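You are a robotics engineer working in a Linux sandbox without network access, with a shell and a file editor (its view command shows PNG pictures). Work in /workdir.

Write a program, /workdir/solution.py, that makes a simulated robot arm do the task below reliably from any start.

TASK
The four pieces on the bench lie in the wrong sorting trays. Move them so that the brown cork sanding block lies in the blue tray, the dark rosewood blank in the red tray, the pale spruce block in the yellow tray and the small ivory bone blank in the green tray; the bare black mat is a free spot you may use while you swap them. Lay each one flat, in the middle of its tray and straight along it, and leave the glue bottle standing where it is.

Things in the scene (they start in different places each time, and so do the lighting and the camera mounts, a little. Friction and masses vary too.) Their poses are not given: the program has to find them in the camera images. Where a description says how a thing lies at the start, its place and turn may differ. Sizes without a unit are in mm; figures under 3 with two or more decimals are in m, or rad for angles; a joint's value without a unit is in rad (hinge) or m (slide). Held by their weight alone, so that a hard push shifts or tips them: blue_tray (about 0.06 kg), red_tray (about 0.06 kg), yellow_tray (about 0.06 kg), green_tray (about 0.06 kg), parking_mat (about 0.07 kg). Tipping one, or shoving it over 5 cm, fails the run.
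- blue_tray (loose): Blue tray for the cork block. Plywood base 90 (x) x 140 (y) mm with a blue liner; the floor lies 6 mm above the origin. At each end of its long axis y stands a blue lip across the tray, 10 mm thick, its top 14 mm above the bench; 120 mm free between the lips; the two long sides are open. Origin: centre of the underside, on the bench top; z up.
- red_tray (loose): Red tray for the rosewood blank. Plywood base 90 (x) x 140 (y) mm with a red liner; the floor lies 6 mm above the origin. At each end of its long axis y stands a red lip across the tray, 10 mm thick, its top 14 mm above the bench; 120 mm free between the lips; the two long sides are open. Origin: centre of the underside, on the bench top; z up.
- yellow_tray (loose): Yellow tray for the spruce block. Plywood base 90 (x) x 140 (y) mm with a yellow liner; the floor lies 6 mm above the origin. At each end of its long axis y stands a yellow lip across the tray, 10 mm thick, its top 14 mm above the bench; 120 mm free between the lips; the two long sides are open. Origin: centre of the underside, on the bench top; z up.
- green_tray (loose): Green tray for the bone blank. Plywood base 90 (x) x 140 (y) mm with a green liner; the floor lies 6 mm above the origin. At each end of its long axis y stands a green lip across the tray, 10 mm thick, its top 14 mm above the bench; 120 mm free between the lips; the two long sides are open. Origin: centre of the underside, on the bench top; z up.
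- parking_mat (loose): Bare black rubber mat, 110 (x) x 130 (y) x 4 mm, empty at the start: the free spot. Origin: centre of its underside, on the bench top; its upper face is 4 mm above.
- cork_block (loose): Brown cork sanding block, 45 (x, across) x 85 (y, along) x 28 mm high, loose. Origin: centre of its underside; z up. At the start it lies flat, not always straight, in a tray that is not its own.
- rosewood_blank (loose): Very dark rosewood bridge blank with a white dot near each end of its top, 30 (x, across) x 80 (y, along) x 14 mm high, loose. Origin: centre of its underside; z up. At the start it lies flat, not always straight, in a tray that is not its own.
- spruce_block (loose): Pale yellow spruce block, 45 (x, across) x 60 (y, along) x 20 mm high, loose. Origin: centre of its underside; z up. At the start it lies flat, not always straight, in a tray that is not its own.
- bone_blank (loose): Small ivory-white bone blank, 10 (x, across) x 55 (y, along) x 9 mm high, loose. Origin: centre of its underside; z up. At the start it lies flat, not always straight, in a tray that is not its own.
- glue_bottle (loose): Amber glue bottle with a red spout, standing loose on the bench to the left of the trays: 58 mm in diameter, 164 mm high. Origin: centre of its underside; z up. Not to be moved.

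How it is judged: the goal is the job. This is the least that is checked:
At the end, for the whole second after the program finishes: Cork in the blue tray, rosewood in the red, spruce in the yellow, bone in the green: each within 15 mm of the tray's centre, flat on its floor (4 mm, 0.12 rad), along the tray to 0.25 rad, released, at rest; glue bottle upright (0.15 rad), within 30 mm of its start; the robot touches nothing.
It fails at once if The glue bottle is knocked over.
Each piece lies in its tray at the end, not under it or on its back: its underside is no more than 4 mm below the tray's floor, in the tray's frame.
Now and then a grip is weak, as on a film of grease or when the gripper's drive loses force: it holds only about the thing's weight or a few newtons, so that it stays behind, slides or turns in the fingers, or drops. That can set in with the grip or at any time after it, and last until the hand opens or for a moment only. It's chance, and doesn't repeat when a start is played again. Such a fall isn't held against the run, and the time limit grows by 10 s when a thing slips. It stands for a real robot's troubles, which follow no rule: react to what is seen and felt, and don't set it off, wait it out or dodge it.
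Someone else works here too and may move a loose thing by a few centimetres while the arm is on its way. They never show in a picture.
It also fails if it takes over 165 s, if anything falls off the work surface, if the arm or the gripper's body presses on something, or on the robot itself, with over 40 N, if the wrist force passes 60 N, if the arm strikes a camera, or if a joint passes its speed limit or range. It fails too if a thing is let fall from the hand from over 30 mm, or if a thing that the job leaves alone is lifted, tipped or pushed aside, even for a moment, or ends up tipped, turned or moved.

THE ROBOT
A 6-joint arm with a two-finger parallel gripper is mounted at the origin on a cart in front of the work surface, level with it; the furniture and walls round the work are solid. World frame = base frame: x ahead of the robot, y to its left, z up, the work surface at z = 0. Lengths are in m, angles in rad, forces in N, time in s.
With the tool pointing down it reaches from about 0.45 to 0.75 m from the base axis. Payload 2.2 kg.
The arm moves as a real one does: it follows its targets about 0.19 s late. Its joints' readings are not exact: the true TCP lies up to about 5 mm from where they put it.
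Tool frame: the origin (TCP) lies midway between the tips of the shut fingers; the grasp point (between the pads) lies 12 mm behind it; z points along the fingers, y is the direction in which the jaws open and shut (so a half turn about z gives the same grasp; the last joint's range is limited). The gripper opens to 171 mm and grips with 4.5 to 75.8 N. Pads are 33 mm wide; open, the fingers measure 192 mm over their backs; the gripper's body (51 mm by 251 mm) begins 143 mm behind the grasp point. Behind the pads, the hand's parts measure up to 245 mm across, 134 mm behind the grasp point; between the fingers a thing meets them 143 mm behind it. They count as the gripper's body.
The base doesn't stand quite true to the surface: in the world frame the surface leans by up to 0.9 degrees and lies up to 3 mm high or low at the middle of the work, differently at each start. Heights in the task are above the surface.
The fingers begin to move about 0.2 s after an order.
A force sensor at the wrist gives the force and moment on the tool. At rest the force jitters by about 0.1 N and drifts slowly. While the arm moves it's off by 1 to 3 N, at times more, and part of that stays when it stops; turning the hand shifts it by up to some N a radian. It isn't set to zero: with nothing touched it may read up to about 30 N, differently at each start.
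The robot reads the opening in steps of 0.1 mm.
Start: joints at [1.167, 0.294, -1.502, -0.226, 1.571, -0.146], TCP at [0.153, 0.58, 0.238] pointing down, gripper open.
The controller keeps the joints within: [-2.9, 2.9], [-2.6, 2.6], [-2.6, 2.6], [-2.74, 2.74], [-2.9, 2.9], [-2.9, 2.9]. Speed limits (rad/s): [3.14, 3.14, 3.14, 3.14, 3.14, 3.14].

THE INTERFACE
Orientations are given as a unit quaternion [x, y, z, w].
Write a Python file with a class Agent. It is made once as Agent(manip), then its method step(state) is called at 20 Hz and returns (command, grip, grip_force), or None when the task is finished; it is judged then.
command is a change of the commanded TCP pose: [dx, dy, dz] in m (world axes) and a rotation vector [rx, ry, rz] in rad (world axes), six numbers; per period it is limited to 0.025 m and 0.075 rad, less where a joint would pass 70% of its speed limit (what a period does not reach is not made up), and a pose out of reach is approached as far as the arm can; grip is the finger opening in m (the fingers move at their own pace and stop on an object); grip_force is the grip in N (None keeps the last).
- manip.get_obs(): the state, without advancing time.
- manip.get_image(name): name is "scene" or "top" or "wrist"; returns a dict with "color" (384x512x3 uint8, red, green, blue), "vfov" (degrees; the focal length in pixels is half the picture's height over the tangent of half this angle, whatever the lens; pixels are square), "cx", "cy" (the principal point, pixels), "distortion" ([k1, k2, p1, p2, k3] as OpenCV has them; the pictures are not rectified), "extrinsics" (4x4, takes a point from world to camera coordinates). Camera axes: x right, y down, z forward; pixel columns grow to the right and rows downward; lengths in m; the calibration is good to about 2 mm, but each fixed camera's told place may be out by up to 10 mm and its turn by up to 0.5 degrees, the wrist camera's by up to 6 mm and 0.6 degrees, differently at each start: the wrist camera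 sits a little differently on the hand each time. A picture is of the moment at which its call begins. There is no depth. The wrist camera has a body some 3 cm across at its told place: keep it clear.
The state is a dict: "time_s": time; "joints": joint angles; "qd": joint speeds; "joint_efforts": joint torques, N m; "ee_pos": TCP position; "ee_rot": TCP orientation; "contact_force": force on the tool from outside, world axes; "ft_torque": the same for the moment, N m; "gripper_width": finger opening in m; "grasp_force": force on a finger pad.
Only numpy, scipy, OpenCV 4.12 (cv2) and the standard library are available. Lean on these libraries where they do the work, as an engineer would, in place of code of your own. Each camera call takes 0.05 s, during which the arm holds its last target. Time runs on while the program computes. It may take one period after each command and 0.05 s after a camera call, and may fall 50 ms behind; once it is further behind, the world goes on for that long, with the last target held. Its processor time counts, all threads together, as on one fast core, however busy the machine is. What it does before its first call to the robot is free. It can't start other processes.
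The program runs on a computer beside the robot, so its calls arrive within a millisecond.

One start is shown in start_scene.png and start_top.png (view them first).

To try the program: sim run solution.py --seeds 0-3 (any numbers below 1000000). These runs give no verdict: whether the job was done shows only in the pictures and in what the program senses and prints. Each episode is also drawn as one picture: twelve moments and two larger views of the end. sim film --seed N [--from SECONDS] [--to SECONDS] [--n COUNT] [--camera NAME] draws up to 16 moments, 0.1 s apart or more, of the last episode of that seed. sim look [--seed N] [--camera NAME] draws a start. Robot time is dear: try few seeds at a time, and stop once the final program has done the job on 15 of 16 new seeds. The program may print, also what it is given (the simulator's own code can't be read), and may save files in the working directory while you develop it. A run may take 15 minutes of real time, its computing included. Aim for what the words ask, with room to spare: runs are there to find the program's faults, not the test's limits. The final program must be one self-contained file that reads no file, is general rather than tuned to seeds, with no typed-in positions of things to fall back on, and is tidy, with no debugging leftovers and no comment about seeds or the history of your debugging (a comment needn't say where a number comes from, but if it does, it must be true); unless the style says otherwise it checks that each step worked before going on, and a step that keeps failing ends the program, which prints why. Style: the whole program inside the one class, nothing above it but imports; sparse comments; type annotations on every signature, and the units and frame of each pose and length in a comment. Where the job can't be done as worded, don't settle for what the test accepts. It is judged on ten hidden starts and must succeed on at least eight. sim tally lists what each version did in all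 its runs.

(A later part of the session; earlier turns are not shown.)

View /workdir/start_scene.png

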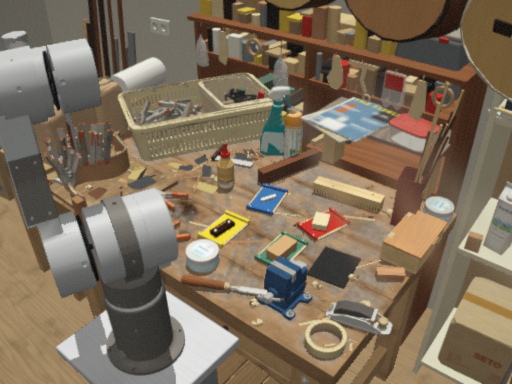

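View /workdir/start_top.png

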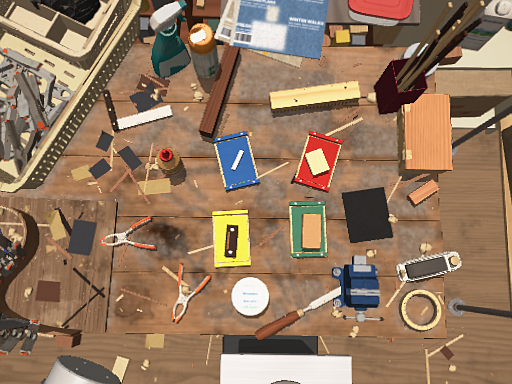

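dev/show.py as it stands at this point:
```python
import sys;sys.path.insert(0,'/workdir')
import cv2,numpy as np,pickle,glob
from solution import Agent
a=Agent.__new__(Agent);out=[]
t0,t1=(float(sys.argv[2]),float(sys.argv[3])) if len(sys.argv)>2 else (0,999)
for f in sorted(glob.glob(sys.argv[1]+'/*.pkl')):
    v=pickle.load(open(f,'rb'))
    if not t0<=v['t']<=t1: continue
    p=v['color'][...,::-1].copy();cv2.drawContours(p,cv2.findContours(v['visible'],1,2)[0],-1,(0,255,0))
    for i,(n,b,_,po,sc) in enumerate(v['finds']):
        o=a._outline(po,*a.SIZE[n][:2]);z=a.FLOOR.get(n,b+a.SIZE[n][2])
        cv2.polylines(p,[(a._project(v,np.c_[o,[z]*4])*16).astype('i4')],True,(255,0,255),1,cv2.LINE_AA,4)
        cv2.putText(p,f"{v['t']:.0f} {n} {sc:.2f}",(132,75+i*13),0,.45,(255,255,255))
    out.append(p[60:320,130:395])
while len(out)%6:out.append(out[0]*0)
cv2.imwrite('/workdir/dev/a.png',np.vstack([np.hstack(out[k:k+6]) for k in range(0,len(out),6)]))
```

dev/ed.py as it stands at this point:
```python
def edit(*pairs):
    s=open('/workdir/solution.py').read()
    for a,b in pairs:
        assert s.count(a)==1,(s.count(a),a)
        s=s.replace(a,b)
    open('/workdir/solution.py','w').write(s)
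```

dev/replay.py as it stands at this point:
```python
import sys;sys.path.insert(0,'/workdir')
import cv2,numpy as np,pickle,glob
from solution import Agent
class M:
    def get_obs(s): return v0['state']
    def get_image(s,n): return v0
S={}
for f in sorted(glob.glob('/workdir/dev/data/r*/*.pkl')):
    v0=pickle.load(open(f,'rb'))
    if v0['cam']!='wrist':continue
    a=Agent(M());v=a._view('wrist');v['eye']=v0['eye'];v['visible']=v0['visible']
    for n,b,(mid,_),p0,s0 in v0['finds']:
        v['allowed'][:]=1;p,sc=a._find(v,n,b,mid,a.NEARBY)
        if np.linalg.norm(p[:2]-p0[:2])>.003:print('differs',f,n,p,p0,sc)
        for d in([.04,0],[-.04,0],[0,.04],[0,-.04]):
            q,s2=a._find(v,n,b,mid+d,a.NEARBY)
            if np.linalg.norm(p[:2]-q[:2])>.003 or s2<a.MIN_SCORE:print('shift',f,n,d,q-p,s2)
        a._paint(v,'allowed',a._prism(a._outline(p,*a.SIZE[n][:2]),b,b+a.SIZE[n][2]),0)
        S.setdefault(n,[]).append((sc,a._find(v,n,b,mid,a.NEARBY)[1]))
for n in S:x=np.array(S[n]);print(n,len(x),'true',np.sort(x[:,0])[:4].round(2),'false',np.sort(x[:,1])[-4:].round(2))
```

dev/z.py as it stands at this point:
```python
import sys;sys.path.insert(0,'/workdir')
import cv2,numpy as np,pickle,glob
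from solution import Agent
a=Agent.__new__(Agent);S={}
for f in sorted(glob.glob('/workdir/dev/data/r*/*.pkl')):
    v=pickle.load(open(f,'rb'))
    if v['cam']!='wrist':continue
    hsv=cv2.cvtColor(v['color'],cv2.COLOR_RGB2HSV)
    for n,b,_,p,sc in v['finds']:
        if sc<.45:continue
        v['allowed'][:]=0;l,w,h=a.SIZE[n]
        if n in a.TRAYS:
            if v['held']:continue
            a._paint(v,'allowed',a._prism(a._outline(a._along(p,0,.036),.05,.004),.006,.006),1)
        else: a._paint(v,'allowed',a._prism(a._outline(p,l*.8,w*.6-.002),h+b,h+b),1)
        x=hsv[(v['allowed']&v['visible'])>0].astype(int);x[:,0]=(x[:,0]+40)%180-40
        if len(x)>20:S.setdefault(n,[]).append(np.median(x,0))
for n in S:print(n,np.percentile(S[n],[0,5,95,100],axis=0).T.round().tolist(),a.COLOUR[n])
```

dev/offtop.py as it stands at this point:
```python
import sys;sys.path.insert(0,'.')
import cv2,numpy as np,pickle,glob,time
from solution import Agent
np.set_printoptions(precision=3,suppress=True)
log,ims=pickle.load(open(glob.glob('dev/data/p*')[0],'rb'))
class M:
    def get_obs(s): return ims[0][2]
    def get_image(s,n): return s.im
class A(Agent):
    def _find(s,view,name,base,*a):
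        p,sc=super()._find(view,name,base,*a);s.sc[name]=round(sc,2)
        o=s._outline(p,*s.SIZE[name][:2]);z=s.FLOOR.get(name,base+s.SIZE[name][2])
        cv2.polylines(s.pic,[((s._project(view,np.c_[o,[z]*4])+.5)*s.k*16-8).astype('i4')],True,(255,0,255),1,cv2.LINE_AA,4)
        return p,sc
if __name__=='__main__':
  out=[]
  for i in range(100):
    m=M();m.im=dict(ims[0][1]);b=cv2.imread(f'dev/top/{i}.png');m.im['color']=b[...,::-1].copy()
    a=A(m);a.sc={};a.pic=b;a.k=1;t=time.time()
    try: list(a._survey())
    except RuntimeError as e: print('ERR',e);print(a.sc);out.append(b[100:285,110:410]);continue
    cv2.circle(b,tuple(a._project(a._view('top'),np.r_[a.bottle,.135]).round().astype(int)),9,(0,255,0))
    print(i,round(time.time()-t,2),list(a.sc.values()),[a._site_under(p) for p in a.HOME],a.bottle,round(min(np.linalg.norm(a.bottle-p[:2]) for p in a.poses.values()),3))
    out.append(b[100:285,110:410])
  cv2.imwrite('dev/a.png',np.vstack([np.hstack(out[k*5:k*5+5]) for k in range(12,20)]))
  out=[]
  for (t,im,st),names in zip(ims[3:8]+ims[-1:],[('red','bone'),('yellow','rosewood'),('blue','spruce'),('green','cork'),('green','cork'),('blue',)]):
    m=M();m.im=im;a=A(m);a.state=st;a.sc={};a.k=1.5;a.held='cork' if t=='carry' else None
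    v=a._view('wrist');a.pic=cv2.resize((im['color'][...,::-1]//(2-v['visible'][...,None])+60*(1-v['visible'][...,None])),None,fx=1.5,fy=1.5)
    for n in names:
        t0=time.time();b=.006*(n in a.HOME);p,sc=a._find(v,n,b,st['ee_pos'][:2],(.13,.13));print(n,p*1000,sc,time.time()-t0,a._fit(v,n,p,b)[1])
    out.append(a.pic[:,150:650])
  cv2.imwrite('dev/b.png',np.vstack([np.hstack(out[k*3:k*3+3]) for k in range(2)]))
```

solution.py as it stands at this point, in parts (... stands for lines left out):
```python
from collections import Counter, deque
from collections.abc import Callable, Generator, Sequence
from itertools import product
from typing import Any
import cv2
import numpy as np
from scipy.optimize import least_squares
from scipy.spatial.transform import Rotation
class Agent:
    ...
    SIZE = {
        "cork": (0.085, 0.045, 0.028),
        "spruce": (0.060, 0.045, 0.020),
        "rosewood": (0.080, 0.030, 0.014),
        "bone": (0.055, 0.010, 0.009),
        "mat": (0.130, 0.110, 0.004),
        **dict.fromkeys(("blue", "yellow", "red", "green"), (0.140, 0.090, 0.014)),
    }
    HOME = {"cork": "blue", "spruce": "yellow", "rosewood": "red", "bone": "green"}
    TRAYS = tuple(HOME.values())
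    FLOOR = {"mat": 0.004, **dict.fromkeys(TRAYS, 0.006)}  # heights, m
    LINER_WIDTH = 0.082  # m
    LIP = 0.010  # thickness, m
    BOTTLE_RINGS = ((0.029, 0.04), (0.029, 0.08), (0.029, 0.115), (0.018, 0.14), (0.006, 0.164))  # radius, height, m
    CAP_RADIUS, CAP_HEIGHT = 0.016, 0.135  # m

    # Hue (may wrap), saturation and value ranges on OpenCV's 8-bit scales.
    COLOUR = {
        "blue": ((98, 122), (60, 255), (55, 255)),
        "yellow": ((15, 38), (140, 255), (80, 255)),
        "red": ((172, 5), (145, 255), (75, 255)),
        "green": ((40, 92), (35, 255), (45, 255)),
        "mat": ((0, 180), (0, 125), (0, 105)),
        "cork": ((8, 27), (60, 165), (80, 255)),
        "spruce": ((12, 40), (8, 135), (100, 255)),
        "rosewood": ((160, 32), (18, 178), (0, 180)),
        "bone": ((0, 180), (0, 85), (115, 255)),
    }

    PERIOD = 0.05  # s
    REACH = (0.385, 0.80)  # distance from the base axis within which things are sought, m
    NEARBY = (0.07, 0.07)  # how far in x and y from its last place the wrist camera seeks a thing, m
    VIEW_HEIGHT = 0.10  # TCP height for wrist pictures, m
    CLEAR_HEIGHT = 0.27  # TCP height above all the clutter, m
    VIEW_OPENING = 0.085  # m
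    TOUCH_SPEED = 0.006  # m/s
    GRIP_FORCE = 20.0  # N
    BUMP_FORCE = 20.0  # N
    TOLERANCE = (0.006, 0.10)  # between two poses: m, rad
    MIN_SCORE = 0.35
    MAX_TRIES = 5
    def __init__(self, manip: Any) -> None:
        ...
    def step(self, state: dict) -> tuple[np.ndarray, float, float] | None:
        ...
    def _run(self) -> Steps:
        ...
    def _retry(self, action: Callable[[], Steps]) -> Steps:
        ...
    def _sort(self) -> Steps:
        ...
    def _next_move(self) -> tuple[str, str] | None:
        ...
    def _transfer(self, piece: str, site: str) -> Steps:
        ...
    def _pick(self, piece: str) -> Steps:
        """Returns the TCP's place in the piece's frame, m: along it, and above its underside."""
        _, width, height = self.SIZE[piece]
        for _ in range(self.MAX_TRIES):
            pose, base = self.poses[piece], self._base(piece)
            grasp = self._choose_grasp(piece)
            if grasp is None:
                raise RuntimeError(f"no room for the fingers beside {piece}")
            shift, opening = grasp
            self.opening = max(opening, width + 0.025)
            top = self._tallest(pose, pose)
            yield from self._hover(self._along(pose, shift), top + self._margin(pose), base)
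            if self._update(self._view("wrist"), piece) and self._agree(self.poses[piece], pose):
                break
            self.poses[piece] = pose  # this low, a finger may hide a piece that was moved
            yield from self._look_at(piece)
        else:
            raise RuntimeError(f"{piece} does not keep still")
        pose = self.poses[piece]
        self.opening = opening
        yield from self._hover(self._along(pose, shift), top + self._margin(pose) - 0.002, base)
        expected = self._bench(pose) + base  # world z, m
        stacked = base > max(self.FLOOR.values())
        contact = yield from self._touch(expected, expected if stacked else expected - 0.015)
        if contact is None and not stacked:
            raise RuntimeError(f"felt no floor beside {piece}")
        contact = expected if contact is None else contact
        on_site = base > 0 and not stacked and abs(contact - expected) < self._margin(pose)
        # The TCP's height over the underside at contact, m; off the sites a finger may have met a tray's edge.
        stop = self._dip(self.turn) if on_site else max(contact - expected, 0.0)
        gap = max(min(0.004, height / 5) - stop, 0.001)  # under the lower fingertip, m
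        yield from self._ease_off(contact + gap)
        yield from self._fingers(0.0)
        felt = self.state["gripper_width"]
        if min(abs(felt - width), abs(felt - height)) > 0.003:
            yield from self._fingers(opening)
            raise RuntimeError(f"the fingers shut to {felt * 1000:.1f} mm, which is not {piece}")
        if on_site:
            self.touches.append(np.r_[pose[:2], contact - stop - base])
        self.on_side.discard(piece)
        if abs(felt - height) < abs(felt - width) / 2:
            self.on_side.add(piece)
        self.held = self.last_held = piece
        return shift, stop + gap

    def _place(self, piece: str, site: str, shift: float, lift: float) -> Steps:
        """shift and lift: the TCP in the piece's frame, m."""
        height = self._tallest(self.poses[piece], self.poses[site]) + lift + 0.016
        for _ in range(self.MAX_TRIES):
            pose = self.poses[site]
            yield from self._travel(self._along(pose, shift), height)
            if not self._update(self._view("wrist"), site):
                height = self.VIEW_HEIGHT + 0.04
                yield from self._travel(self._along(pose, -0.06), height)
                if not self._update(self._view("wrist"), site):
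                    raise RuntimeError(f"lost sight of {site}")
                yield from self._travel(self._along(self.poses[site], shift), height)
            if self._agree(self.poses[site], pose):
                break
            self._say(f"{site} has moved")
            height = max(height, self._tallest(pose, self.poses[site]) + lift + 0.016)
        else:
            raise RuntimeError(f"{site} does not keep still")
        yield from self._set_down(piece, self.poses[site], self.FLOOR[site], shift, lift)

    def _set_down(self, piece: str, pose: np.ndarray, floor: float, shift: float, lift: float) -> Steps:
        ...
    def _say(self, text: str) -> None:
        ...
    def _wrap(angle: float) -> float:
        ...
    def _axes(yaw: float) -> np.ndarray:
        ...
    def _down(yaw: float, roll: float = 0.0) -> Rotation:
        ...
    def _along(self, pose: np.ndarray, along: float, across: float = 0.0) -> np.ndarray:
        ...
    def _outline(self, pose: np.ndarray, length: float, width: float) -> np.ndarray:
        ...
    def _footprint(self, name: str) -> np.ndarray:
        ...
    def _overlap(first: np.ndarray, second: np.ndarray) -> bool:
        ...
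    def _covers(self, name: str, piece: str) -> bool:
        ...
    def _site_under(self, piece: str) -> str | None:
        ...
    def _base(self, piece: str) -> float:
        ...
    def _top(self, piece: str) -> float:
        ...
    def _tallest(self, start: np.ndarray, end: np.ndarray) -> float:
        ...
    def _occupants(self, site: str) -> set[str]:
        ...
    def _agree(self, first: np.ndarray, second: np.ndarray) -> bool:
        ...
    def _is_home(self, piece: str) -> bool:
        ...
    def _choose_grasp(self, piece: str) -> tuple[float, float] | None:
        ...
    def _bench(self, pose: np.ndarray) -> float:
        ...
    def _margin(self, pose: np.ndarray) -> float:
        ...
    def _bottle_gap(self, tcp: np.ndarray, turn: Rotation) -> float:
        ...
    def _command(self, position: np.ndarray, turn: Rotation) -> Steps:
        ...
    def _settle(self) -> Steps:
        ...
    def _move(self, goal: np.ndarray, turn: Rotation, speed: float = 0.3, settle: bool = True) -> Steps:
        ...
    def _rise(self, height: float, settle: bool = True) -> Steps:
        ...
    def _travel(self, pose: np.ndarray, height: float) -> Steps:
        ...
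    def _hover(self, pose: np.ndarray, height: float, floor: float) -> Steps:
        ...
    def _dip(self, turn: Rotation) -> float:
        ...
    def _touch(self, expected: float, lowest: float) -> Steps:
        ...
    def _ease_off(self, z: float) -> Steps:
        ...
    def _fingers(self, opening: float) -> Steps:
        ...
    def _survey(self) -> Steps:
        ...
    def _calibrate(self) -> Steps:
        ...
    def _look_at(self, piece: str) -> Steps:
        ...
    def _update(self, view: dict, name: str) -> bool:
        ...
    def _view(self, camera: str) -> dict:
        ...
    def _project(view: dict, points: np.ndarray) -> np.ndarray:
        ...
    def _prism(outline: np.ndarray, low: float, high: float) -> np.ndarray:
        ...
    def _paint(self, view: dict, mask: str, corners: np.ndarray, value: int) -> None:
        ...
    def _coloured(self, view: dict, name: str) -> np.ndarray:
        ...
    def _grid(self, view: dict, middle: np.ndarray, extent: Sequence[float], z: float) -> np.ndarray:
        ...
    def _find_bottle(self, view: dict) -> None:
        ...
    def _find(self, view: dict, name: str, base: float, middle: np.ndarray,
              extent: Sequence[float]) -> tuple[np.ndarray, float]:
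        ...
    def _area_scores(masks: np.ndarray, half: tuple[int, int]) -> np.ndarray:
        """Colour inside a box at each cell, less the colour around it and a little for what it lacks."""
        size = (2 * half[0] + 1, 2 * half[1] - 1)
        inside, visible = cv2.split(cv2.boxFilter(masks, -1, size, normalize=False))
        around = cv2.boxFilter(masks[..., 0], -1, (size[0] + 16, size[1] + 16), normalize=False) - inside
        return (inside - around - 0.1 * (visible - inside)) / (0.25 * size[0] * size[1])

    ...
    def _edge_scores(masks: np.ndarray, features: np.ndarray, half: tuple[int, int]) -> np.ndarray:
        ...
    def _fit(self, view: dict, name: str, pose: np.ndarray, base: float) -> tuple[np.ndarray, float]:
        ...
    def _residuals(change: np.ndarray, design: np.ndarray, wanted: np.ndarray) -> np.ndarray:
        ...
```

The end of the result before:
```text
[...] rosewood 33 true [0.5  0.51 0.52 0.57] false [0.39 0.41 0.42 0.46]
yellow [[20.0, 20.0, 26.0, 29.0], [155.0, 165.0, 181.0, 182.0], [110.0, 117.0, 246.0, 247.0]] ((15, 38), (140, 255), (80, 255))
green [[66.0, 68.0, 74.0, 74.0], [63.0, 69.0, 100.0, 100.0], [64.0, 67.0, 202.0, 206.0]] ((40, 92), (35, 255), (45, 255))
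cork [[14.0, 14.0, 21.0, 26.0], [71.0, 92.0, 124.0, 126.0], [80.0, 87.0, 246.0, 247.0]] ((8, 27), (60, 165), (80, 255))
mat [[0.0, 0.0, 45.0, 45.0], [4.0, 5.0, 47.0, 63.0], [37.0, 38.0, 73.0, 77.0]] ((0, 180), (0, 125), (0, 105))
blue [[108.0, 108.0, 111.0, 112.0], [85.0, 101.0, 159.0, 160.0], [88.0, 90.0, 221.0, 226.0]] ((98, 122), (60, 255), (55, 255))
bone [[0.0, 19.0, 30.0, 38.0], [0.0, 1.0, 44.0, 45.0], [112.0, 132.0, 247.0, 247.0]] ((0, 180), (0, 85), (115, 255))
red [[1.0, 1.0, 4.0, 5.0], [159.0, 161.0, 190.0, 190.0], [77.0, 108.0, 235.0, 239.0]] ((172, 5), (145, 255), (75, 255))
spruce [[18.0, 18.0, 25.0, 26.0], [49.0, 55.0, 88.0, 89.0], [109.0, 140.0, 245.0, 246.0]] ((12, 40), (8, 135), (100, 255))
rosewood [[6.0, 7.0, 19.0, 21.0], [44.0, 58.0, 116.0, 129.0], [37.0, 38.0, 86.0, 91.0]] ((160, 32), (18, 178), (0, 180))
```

```bash
cd /workdir; sed -i 's/((8, 27), (60, 165), (80, 255))/((8, 31), (45, 160), (80, 255))/' solution.py; python3 dev/offtop.py > dev/top.txt; grep -A1 ERR dev/top.txt; grep -o "\['.*'\]" dev/top.txt | sort | uniq -c; sim run solution.py --seeds 2000-2003 | tee dev/f1.txt
```

```text
     25 ['green', 'blue', 'yellow', 'red']
     25 ['green', 'red', 'yellow', 'blue']
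     31 ['yellow', 'blue', 'green', 'red']
     19 ['yellow', 'red', 'green', 'blue']
seed 2000: ran (89.87 s, 3.27 s of it while the program computed)
  peaks (forces smoothed over 0.04 s; joint_speed as a share of its limit): {'wrist_N': 15.81, 'joint_speed': 0.46}
  printed:
    [ 26.4 s] cork on mat: 0.4 mm and 0.00 rad off
    [ 40.7 s] bone on green: 1.0 mm and 0.01 rad off
    [ 55.4 s] rosewood on red: 1.8 mm and 0.00 rad off
    [ 69.8 s] spruce on yellow: 0.8 mm and 0.00 rad off
    [ 83.7 s] cork on blue: 2.1 mm and 0.00 rad off
    [ 86.9 s] done: every piece lies in its own tray
seed 2001: stopped at 165.01 s: out of time (165.01 s, 6.79 s of it while the program computed)
  peaks (forces smoothed over 0.04 s; joint_speed as a share of its limit): {'wrist_N': 17.82, 'joint_speed': 0.41}
  printed:
    [ 24.1 s] cork on mat: 0.3 mm and 0.00 rad off
    [ 38.0 s] bone on green: 1.1 mm and 0.01 rad off
    [ 52.2 s] cork on blue: 1.0 mm and 0.00 rad off
    [ 65.8 s] spruce on mat: 1.2 mm and 0.00 rad off
    [ 75.9 s] red has moved
    [ 76.7 s] red has moved
    [ 77.6 s] red has moved
    [ 78.4 s] red has moved
    [ 79.2 s] red has moved
    [ 86.8 s] red does not keep still; looking again
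    [102.0 s] red has moved
    [102.8 s] red has moved
    [103.5 s] red has moved
    [104.4 s] red has moved
    [105.1 s] red has moved
    [112.8 s] red does not keep still; looking again
    [128.0 s] red has moved
    [128.8 s] red has moved
    [129.6 s] red has moved
    [130.4 s] red has moved
    [131.2 s] red has moved
    [138.8 s] red does not keep still; looking again
    [153.8 s] red has moved
    [154.5 s] red has moved
    [155.3 s] red has moved
    [156.1 s] red has moved
    [156.9 s] red has moved
    [164.5 s] red does not keep still; looking again
seed 2002: ran (99.4 s, 3.2 s of it while the program computed)
  peaks (forces smoothed over 0.04 s; joint_speed as a share of its limit): {'wrist_N': 8.13, 'joint_speed': 0.4}
  printed:
    [ 23.4 s] cork on mat: 2.4 mm and 0.00 rad off
    [ 37.2 s] bone on green: 0.2 mm and 0.00 rad off
    [ 51.3 s] cork on blue: 1.4 mm and 0.00 rad off
    [ 65.8 s] spruce on mat: 0.7 mm and 0.01 rad off
    [ 80.1 s] rosewood on red: 0.9 mm and 0.00 rad off
    [ 93.1 s] spruce on yellow: 0.6 mm and 0.01 rad off
    [ 96.5 s] done: every piece lies in its own tray
seed 2003: ran (100.87 s, 3.32 s of it while the program computed)
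  peaks (forces smoothed over 0.04 s; joint_speed as a share of its limit): {'wrist_N': 16.59, 'joint_speed': 0.4}
  printed:
    [ 23.7 s] cork on mat: 0.7 mm and 0.00 rad off
    [ 37.1 s] bone on green: 0.7 mm and 0.00 rad off
    [ 51.5 s] cork on blue: 0.3 mm and 0.00 rad off
    [ 66.7 s] spruce on mat: 1.3 mm and 0.00 rad off
    [ 80.7 s] rosewood on red: 0.1 mm and 0.00 rad off
    [ 93.9 s] spruce on yellow: 0.5 mm and 0.00 rad off
    [ 97.8 s] done: every piece lies in its own tray
seed 2000 drawn, picture: /workdir/pics/film_29_2000.png
seed 2001 drawn, picture: /workdir/pics/film_29_2001.png
seed 2002 drawn, picture: /workdir/pics/film_29_2002.png
seed 2003 drawn, picture: /workdir/pics/film_29_2003.png
4 run
```

```bash
cd /workdir; cat solution.py dev/tail.py > dev/dbg.py; cat >> dev/dbg.py <<'E'
L=Agent
class Agent(L):
    def step(s,st): return None if st['time_s']>82 else super().step(st)
E
sim run dev/dbg.py --seeds 2001 > dev/o.txt; grep -v "touch held\|  fingers" dev/o.txt; python3 dev/show.py $(grep -o "dev/data/r[0-9]*" dev/o.txt) 73 82; python3 -c "
import cv2,numpy as np;a=cv2.imread('dev/a.png');cv2.imwrite('dev/a.png',cv2.resize(a[:260,:795],None,fx=2,fy=2))"
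```

View /workdir/dev/a.png

```text
seed 2001: ran (83.31 s, 1.76 s of it while the program computed)
  peaks (forces smoothed over 0.04 s; joint_speed as a share of its limit): {'wrist_N': 19.4, 'joint_speed': 0.4}
  printed:
    dev/data/r92959
    [  9.3 s] cal [6.4 5.5 0.4] top [  1.8 -12.5   0. ]
    [ 23.5 s] cork on mat: 0.9 mm and 0.01 rad off
    [ 37.6 s] bone on green: 1.3 mm and 0.01 rad off
    [ 51.6 s] cork on blue: 1.3 mm and 0.00 rad off
    [ 65.3 s] spruce on mat: 0.9 mm and 0.00 rad off
    [ 75.3 s]       upd red [24.2  0.1] sc 1.12
    [ 75.3 s] red has moved
    [ 76.1 s]       upd red [-24.8   0.1] sc 0.65
    [ 76.1 s] red has moved
    [ 77.0 s]       upd red [20.4 -0.1] sc 1.12
    [ 77.0 s] red has moved
    [ 77.8 s]       upd red [-20.3   0. ] sc 0.73
    [ 77.8 s] red has moved
    [ 78.5 s]       upd red [20.4 -0.1] sc 1.11
    [ 78.5 s] red has moved
seed 2001 drawn, picture: /workdir/pics/film_30_2001.png
1 run
```

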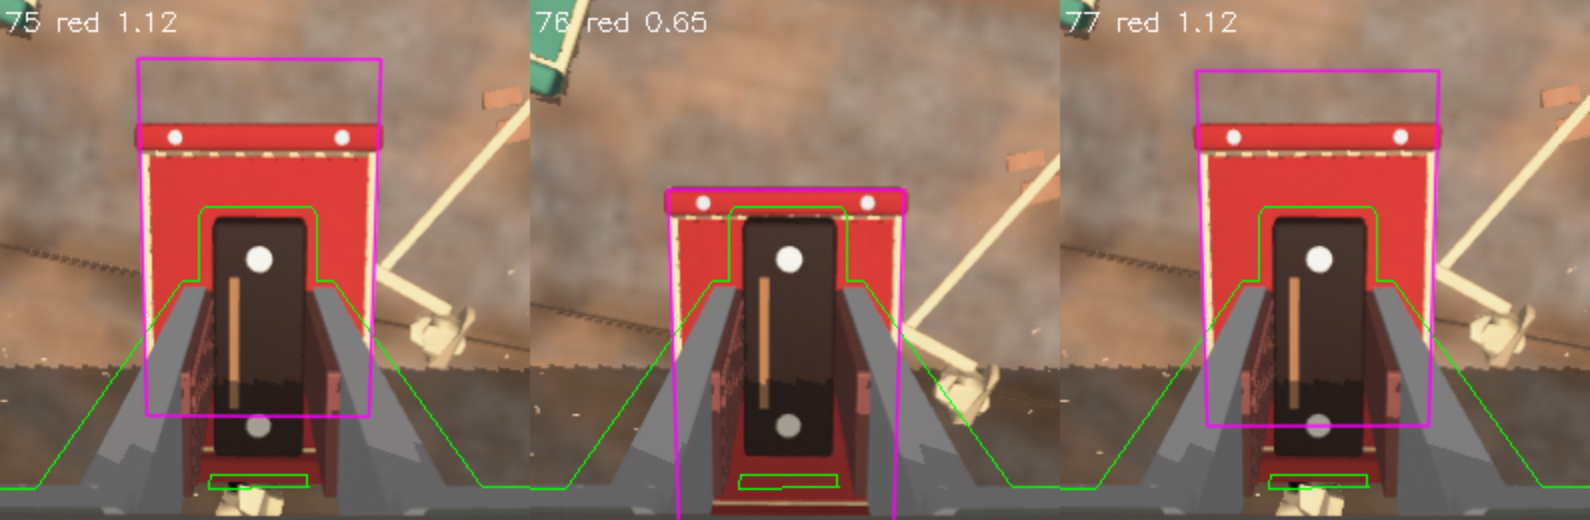

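```bash
cd /workdir/dev; python3 - <<'E'
from ed import edit
s=open('/workdir/solution.py').read()
i=s.index('        for _ in range(self.MAX_TRIES):\n            pose = self.poses[site]');j=s.index('        yield from self._set_down(piece, self.poses[site]')
edit((s[i:j],'''        pose = self.poses[site]
        yield from self._travel(self._along(pose, shift), height)
        if not (self._update(self._view("wrist"), site) and self._agree(self.poses[site], pose)):
            self._say(f"{site} may have moved")
            self.poses[site] = pose  # the hand hides most of it, so step back for a full view
            yield from self._travel(self._along(pose, -0.07), self.VIEW_HEIGHT + 0.04)
            if not self._update(self._view("wrist"), site):
                raise RuntimeError(f"lost sight of {site}")
            yield from self._travel(self._along(self.poses[site], shift), self.VIEW_HEIGHT + 0.02)
'''),
('''less the colour around it and a little for what it lacks''','''less a little for each visible cell that lacks it'''),
('''        around = cv2.boxFilter(masks[..., 0], -1, (size[0] + 16, size[1] + 16), normalize=False) - inside
        return (inside - around - 0.1 * (visible - inside))''','''        return (inside - 0.25 * (visible - inside))'''))
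E
python3 replay.py > rp.txt & cd ..; python3 dev/offtop.py > dev/top.txt; wait; grep -v "r139952/0\(08\|15\|16\|31\|41\)" dev/rp.txt; grep -A1 ERR dev/top.txt; grep -o "\['.*'\]" dev/top.txt | sort | uniq -c
cat > dev/z.py <<'E'
import sys;sys.path[:0]=['.','dev']
from offtop import *
R=[]
V=[pickle.load(open(f,'rb')) for f in glob.glob('dev/data/r*/001.pkl')]+[dict(ims[0][1],color=cv2.imread(f'dev/top/{i}.png')[...,::-1].copy()) for i in range(100)]
for im in V:
    m=M();m.im=im;a=Agent(m);r=[]
    for t in a.TRAYS:
        v=a._view('top');arg=(t,0,np.array([np.mean(a.REACH),0]),(.23,.45));p,s=a._find(v,*arg)
        a._paint(v,'allowed',a._prism(a._outline(p,.15,.1),0,.02),0);r+=[s,a._find(v,*arg)[1]]
    R.append(r)
print(np.percentile(R,[0,50,100],axis=0))
E
python3 dev/z.py
```

```text
shift /workdir/dev/data/r139952/009.pkl mat [0.04, 0] [ 0.01716337  0.00466943 -0.00510543] 0.15329903364181519
shift /workdir/dev/data/r139952/042.pkl blue [0.04, 0] [ 0.0142998  -0.00178233 -0.00478807] 1.0591851472854614
shift /workdir/dev/data/r92913/005.pkl cork [-0.04, 0] [-0.00296025  0.00077578 -0.00977285] 0.6009930372238159
differs /workdir/dev/data/r92959/032.pkl red [ 0.48415339 -0.20142153  0.19535008] [ 0.50812315 -0.19663715  0.19416358] 1.1552976369857788
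differs /workdir/dev/data/r92959/034.pkl red [ 0.4841107  -0.20137765  0.19587887] [ 0.50373074 -0.1974651   0.19382541] 1.1554715633392334
differs /workdir/dev/data/r92959/036.pkl red [ 0.48414898 -0.20141646  0.19634621] [ 0.50380285 -0.19749677  0.19319199] 1.1499251127243042
yellow 36 true [0.55 1.12 1.15 1.26] false [0. 0. 0. 0.]
green 39 true [1.34 1.5  1.52 1.58] false [0. 0. 0. 0.]
cork 61 true [0.5  0.51 0.56 0.59] false [0.39 0.4  0.4  0.4 ]
mat 16 true [0.09 0.49 0.5  0.5 ] false [0.09 0.09 0.17 0.17]
blue 42 true [0.06 0.76 0.78 0.79] false [0.   0.   0.   0.04]
bone 35 true [0.38 0.51 0.62 0.62] false [0.42 0.42 0.42 0.42]
red 41 true [0.65 0.73 1.08 1.09] false [0. 0. 0. 0.]
spruce 42 true [0.52 0.67 0.68 0.71] false [0.42 0.44 0.48 0.48]
rosewood 35 true [0.5  0.51 0.52 0.57] false [0.39 0.41 0.42 0.46]
     25 ['green', 'blue', 'yellow', 'red']
     25 ['green', 'red', 'yellow', 'blue']
     31 ['yellow', 'blue', 'green', 'red']
     19 ['yellow', 'red', 'green', 'blue']
[[1.379 0.    1.491 0.    1.909 0.    1.264 0.   ]
 [2.122 0.    2.269 0.    2.966 0.    1.977 0.   ]
 [3.181 0.    2.651 1.126 3.167 0.116 2.584 0.   ]]
```

```bash
cd /workdir; cat > dev/z.py <<'E'
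import sys;sys.path[:0]=['.','dev']
from offtop import *
for i in range(100):
    m=M();m.im=dict(ims[0][1],color=cv2.imread(f'dev/top/{i}.png')[...,::-1].copy());out=[]
    for c in (((15,38),(140,255),(80,255)),((15,38),(150,255),(80,255)),((17,38),(145,255),(80,255))):
        a=Agent(m);a.COLOUR=dict(a.COLOUR,yellow=c)
        v=a._view('top');arg=('yellow',0,np.array([np.mean(a.REACH),0]),(.23,.45));p,s=a._find(v,*arg)
        a._paint(v,'allowed',a._prism(a._outline(p,.15,.1),0,.02),0);q,f=a._find(v,*arg);out.append((round(s,2),round(f,2),q[:2]))
    if out[0][1]>.3 or min(o[0] for o in out)<1.4:print(i,out)
E
python3 dev/z.py
```

```text
8 [(2.45, 1.13, array([ 0.705, -0.357])), (2.42, 0.01, array([0.617, 0.374])), (2.42, 0.0, array([0.593, 0.   ]))]
43 [(1.81, 0.95, array([ 0.712, -0.356])), (1.71, 0.0, array([0.593, 0.   ])), (1.71, 0.0, array([0.593, 0.   ]))]
48 [(2.48, 0.77, array([ 0.687, -0.371])), (2.43, 0.0, array([0.593, 0.   ])), (2.38, 0.0, array([0.593, 0.   ]))]
51 [(1.8, 0.53, array([ 0.702, -0.361])), (1.72, 0.0, array([0.593, 0.   ])), (1.74, 0.0, array([0.593, 0.   ]))]
99 [(2.51, 0.4, array([ 0.67 , -0.359])), (2.44, 0.0, array([0.593, 0.   ])), (2.45, 0.0, array([0.593, 0.   ]))]
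```

```bash
cd /workdir; sed -i 's/((15, 38), (140, 255), (80, 255))/((16, 38), (146, 255), (80, 255))/' solution.py; sim run solution.py --seeds 2001,3000-3002 2>&1 | tee dev/f1.txt
```

```text
seed 2001: ran (99.38 s, 3.08 s of it while the program computed)
  peaks (forces smoothed over 0.04 s; joint_speed as a share of its limit): {'wrist_N': 17.58, 'joint_speed': 0.4}
  printed:
    [ 23.7 s] cork on mat: 0.4 mm and 0.00 rad off
    [ 37.7 s] bone on green: 1.3 mm and 0.00 rad off
    [ 51.8 s] cork on blue: 0.9 mm and 0.00 rad off
    [ 65.4 s] spruce on mat: 1.0 mm and 0.00 rad off
    [ 80.6 s] rosewood on red: 1.2 mm and 0.00 rad off
    [ 93.5 s] spruce on yellow: 0.6 mm and 0.00 rad off
    [ 96.5 s] done: every piece lies in its own tray
seed 3000: ran (102.87 s, 2.97 s of it while the program computed)
  peaks (forces smoothed over 0.04 s; joint_speed as a share of its limit): {'wrist_N': 13.53, 'joint_speed': 0.53}
  printed:
    [ 24.3 s] cork on mat: 0.9 mm and 0.00 rad off
    [ 38.4 s] bone on green: 1.4 mm and 0.00 rad off
    [ 53.7 s] cork on blue: 1.2 mm and 0.00 rad off
    [ 67.8 s] spruce on mat: 1.1 mm and 0.01 rad off
    [ 81.7 s] rosewood on red: 1.5 mm and 0.01 rad off
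    [ 95.7 s] spruce on yellow: 0.8 mm and 0.00 rad off
    [100.1 s] done: every piece lies in its own tray
seed 3001: ran (100.47 s, 3.27 s of it while the program computed)
  peaks (forces smoothed over 0.04 s; joint_speed as a share of its limit): {'wrist_N': 7.23, 'joint_speed': 0.4}
  printed:
    [ 23.7 s] cork on mat: 0.5 mm and 0.00 rad off
    [ 39.6 s] bone on green: 1.0 mm and 0.00 rad off
    [ 53.4 s] cork on blue: 0.8 mm and 0.01 rad off
    [ 67.3 s] spruce on mat: 0.4 mm and 0.00 rad off
    [ 80.6 s] rosewood on red: 0.7 mm and 0.00 rad off
    [ 94.4 s] spruce on yellow: 0.6 mm and 0.00 rad off
    [ 97.7 s] done: every piece lies in its own tray
seed 3002: ran (85.78 s, 3.08 s of it while the program computed)
  peaks (forces smoothed over 0.04 s; joint_speed as a share of its limit): {'wrist_N': 9.85, 'joint_speed': 0.51}
  printed:
    [ 22.6 s] cork on mat: 2.1 mm and 0.00 rad off
    [ 35.9 s] spruce on yellow: 1.0 mm and 0.01 rad off
    [ 50.0 s] rosewood on red: 0.4 mm and 0.00 rad off
    [ 65.4 s] bone on green: 1.2 mm and 0.01 rad off
    [ 79.6 s] cork on blue: 0.9 mm and 0.00 rad off
    [ 82.9 s] done: every piece lies in its own tray
seed 2001 drawn, picture: /workdir/pics/film_34_2001.png
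seed 3000 drawn, picture: /workdir/pics/film_34_3000.png
seed 3001 drawn, picture: /workdir/pics/film_34_3001.png
seed 3002 drawn, picture: /workdir/pics/film_34_3002.png
4 run
```

```bash
cd /workdir; sim run solution.py --seeds 3003-3008 > dev/f2.txt 2>&1; grep -vE "printed|drawn|: [0-2]\.[0-9] mm and 0.0[0-2]" dev/f2.txt
```

```text
seed 3003: ran (98.11 s, 3.31 s of it while the program computed)
  peaks (forces smoothed over 0.04 s; joint_speed as a share of its limit): {'wrist_N': 17.3, 'joint_speed': 0.63}
    [ 95.2 s] done: every piece lies in its own tray
seed 3004: ran (102.43 s, 3.13 s of it while the program computed)
  peaks (forces smoothed over 0.04 s; joint_speed as a share of its limit): {'wrist_N': 8.97, 'joint_speed': 0.4}
    [ 99.5 s] done: every piece lies in its own tray
seed 3005: ran (86.88 s, 3.38 s of it while the program computed)
  peaks (forces smoothed over 0.04 s; joint_speed as a share of its limit): {'wrist_N': 8.05, 'joint_speed': 0.4}
    [ 83.8 s] done: every piece lies in its own tray
seed 3006: ran (99.77 s, 3.37 s of it while the program computed)
  peaks (forces smoothed over 0.04 s; joint_speed as a share of its limit): {'wrist_N': 9.55, 'joint_speed': 0.42}
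    [ 96.7 s] done: every piece lies in its own tray
seed 3007: ran (86.63 s, 3.33 s of it while the program computed)
  peaks (forces smoothed over 0.04 s; joint_speed as a share of its limit): {'wrist_N': 11.28, 'joint_speed': 0.4}
    [ 83.6 s] done: every piece lies in its own tray
seed 3008: ran (87.72 s, 3.57 s of it while the program computed)
  peaks (forces smoothed over 0.04 s; joint_speed as a share of its limit): {'wrist_N': 8.27, 'joint_speed': 0.43}
    [ 84.6 s] done: every piece lies in its own tray
6 run
```

```bash
cd /workdir; sim run solution.py --seeds 3009-3015 > dev/f3.txt 2>&1; grep -vE "printed|drawn|: [0-2]\.[0-9] mm and 0.0[0-2]" dev/f3.txt; python3 -c "
import cv2,numpy as np,glob
I=[cv2.imread(glob.glob(f'pics/film_*_{s}.png')[0])[775:1025,700:1100] for s in range(3000,3016)]
cv2.imwrite('dev/a.png',np.vstack([np.hstack(I[k:k+4]) for k in range(0,16,4)]))"; sim tally
```

View /workdir/dev/a.png

```text
seed 3009: ran (86.99 s, 3.49 s of it while the program computed)
  peaks (forces smoothed over 0.04 s; joint_speed as a share of its limit): {'wrist_N': 14.81, 'joint_speed': 0.4}
    [ 83.9 s] done: every piece lies in its own tray
seed 3010: ran (115.28 s, 5.08 s of it while the program computed)
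  peaks (forces smoothed over 0.04 s; joint_speed as a share of its limit): {'wrist_N': 17.02, 'joint_speed': 0.4}
    [ 61.5 s] spruce slipped out of the fingers; looking again
    [112.3 s] done: every piece lies in its own tray
seed 3011: ran (101.57 s, 5.03 s of it while the program computed)
  peaks (forces smoothed over 0.04 s; joint_speed as a share of its limit): {'wrist_N': 7.33, 'joint_speed': 0.4}
    [ 15.7 s] cork slipped out of the fingers; looking again
    [ 98.6 s] done: every piece lies in its own tray
seed 3012: ran (113.69 s, 4.89 s of it while the program computed)
  peaks (forces smoothed over 0.04 s; joint_speed as a share of its limit): {'wrist_N': 11.06, 'joint_speed': 0.52}
    [ 59.7 s] spruce slipped out of the fingers; looking again
    [110.6 s] done: every piece lies in its own tray
seed 3013: ran (86.78 s, 3.38 s of it while the program computed)
  peaks (forces smoothed over 0.04 s; joint_speed as a share of its limit): {'wrist_N': 10.84, 'joint_speed': 0.4}
    [ 83.8 s] done: every piece lies in its own tray
seed 3014: ran (117.67 s, 6.92 s of it while the program computed)
  peaks (forces smoothed over 0.04 s; joint_speed as a share of its limit): {'wrist_N': 13.7, 'joint_speed': 0.44}
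    [ 67.2 s] rosewood has moved
    [ 68.2 s] rosewood is not where it was expected; looking again
    [ 90.4 s] rosewood has moved
    [ 91.4 s] rosewood is not where it was expected; looking again
    [114.7 s] done: every piece lies in its own tray
seed 3015: ran (118.07 s, 5.07 s of it while the program computed)
  peaks (forces smoothed over 0.04 s; joint_speed as a share of its limit): {'wrist_N': 9.74, 'joint_speed': 0.59}
    [ 16.5 s] cork slipped out of the fingers; looking again
    [114.9 s] done: every piece lies in its own tray
7 run
versions 1-4: 6 runs
version 5, dev/dbg.py: 3 runs, on seeds 3,11,70; peak wrist force 63 N, highest fall 0 mm, largest shift of a thing to be left alone 1 mm
version 6, dev/dbg.py: 4 runs, on seeds 3,68,100-101; peak wrist force 46 N, highest fall 1 mm, largest shift of a thing to be left alone 1 mm
version 7, dev/dbg.py: 1 runs, on seeds 68; peak wrist force 24 N, highest fall 0 mm, largest shift of a thing to be left alone 0 mm
version 8, dev/inj.py: 2 runs, on seeds 19,100; peak wrist force 8 N, highest fall 24 mm, largest shift of a thing to be left alone 0 mm
version 9, dev/inj.py: 2 runs, on seeds 19,100; peak wrist force 15 N, highest fall 24 mm, largest shift of a thing to be left alone 0 mm
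version 10, dev/inj.py: 1 runs, on seeds 19; peak wrist force 16 N, highest fall 30 mm, largest shift of a thing to be left alone 0 mm
version 11, dev/inj.py: 1 runs, on seeds 102; peak wrist force 21 N, highest fall 0 mm, largest shift of a thing to be left alone 0 mm
version 12, solution.py: 4 runs, on seeds 1000-1003; peak wrist force 17 N, highest fall 1 mm, largest shift of a thing to be left alone 0 mm
version 13, dev/dbg.py: 1 runs, on seeds 1003; peak wrist force 8 N, highest fall 0 mm, largest shift of a thing to be left alone 0 mm
version 14, solution.py: 4 runs, on seeds 2000-2003; peak wrist force 18 N, highest fall 0 mm, largest shift of a thing to be left alone 0 mm
version 15, dev/dbg.py: 1 runs, on seeds 2001; peak wrist force 19 N, highest fall 0 mm, largest shift of a thing to be left alone 0 mm
version 16, solution.py as it stands: 17 runs, on seeds 2001,3000-3015; peak wrist force 18 N, highest fall 0 mm, largest shift of a thing to be left alone 1 mm
```

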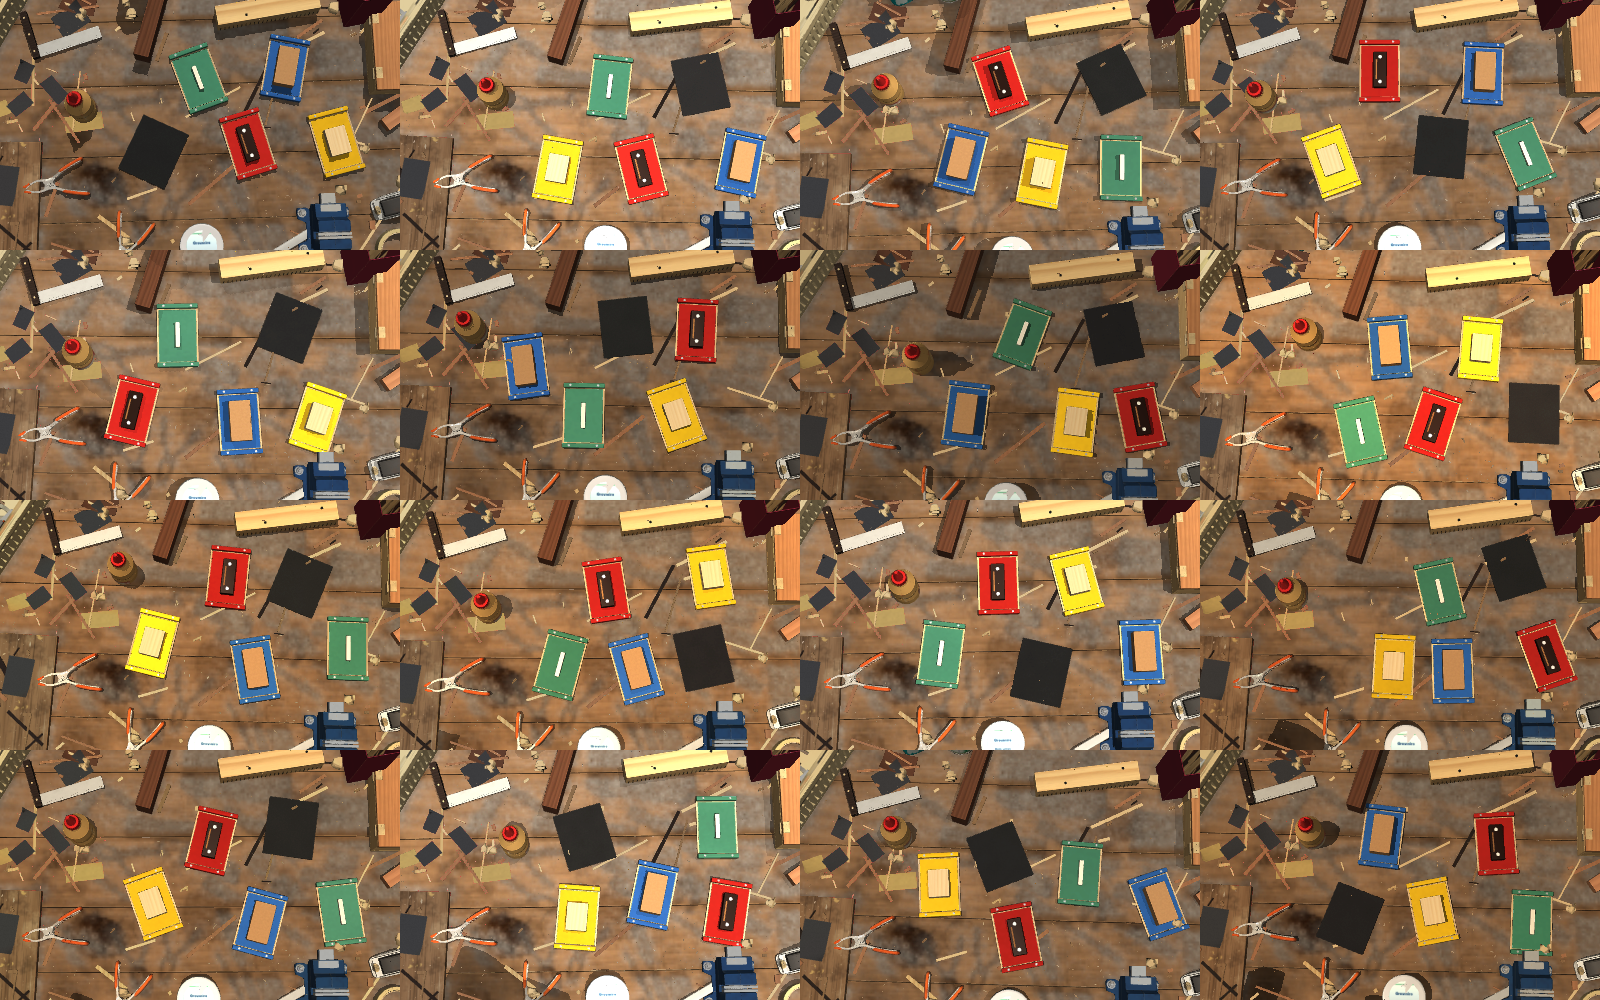

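```bash
cd /workdir; grep -A14 "seed 3014: ran" dev/f3.txt; p=$(sim film --seed 3014 --from 65 --to 68.3 --n 8 --camera wrist | awk '{print $2}'); q=$(sim film --seed 3014 --from 89.5 --to 103 --n 8 --camera wrist | awk '{print $2}'); python3 -c "
import cv2,numpy as np;cv2.imwrite('dev/a.png',np.vstack([cv2.imread('$p'),cv2.imread('$q')]))"; cat dev/f[123].txt | grep -E "on (red|blue|green|yellow)" | grep -oE "[0-9.]+ mm" | sort -n | tail -1; grep -niE "seed|pickle|open\(|debug" solution.py; python3 - <<'E'
import ast
t=ast.parse(open('solution.py').read());print([type(n).__name__ for n in t.body])
print([f.name for f in ast.walk(t) if isinstance(f,ast.FunctionDef) and (f.returns is None or any(a.annotation is None and a.arg!='self' for a in f.args.args))])
E
```

View /workdir/dev/a.png

```text
seed 3014: ran (117.67 s, 6.92 s of it while the program computed)
  peaks (forces smoothed over 0.04 s; joint_speed as a share of its limit): {'wrist_N': 13.7, 'joint_speed': 0.44}
  printed:
    [ 24.2 s] cork on mat: 1.0 mm and 0.00 rad off
    [ 39.4 s] spruce on yellow: 1.0 mm and 0.01 rad off
    [ 53.8 s] cork on blue: 1.3 mm and 0.00 rad off
    [ 67.2 s] rosewood has moved
    [ 68.2 s] rosewood is not where it was expected; looking again
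    [ 89.0 s] bone on green: 1.3 mm and 0.00 rad off
    [ 90.4 s] rosewood has moved
    [ 91.4 s] rosewood is not where it was expected; looking again
    [111.4 s] rosewood on red: 0.3 mm and 0.00 rad off
    [114.7 s] done: every piece lies in its own tray
seed 3015: ran (118.07 s, 5.07 s of it while the program computed)
  peaks (forces smoothed over 0.04 s; joint_speed as a share of its limit): {'wrist_N': 9.74, 'joint_speed': 0.59}
2.1 mm
['ImportFrom', 'ImportFrom', 'ImportFrom', 'ImportFrom', 'Import', 'Import', 'ImportFrom', 'ImportFrom', 'ClassDef']
[]
```

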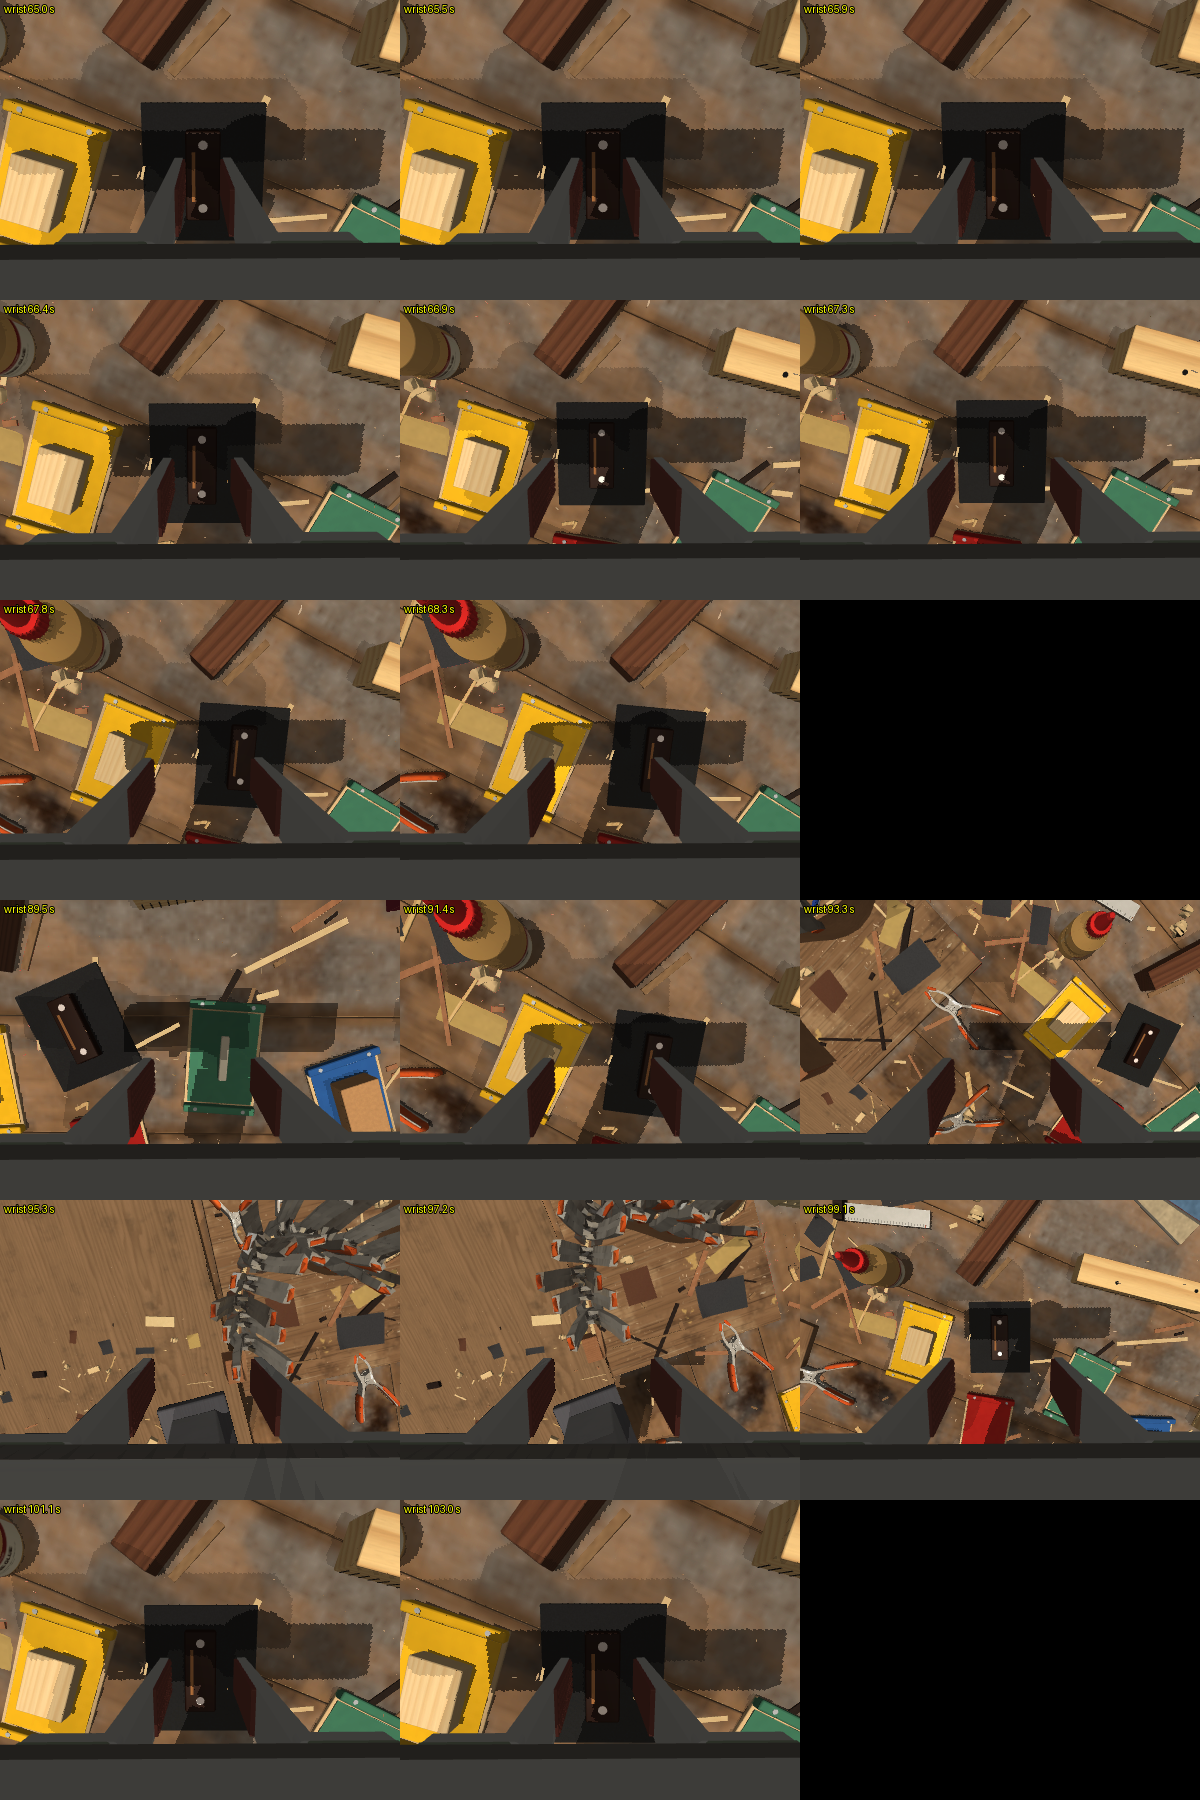

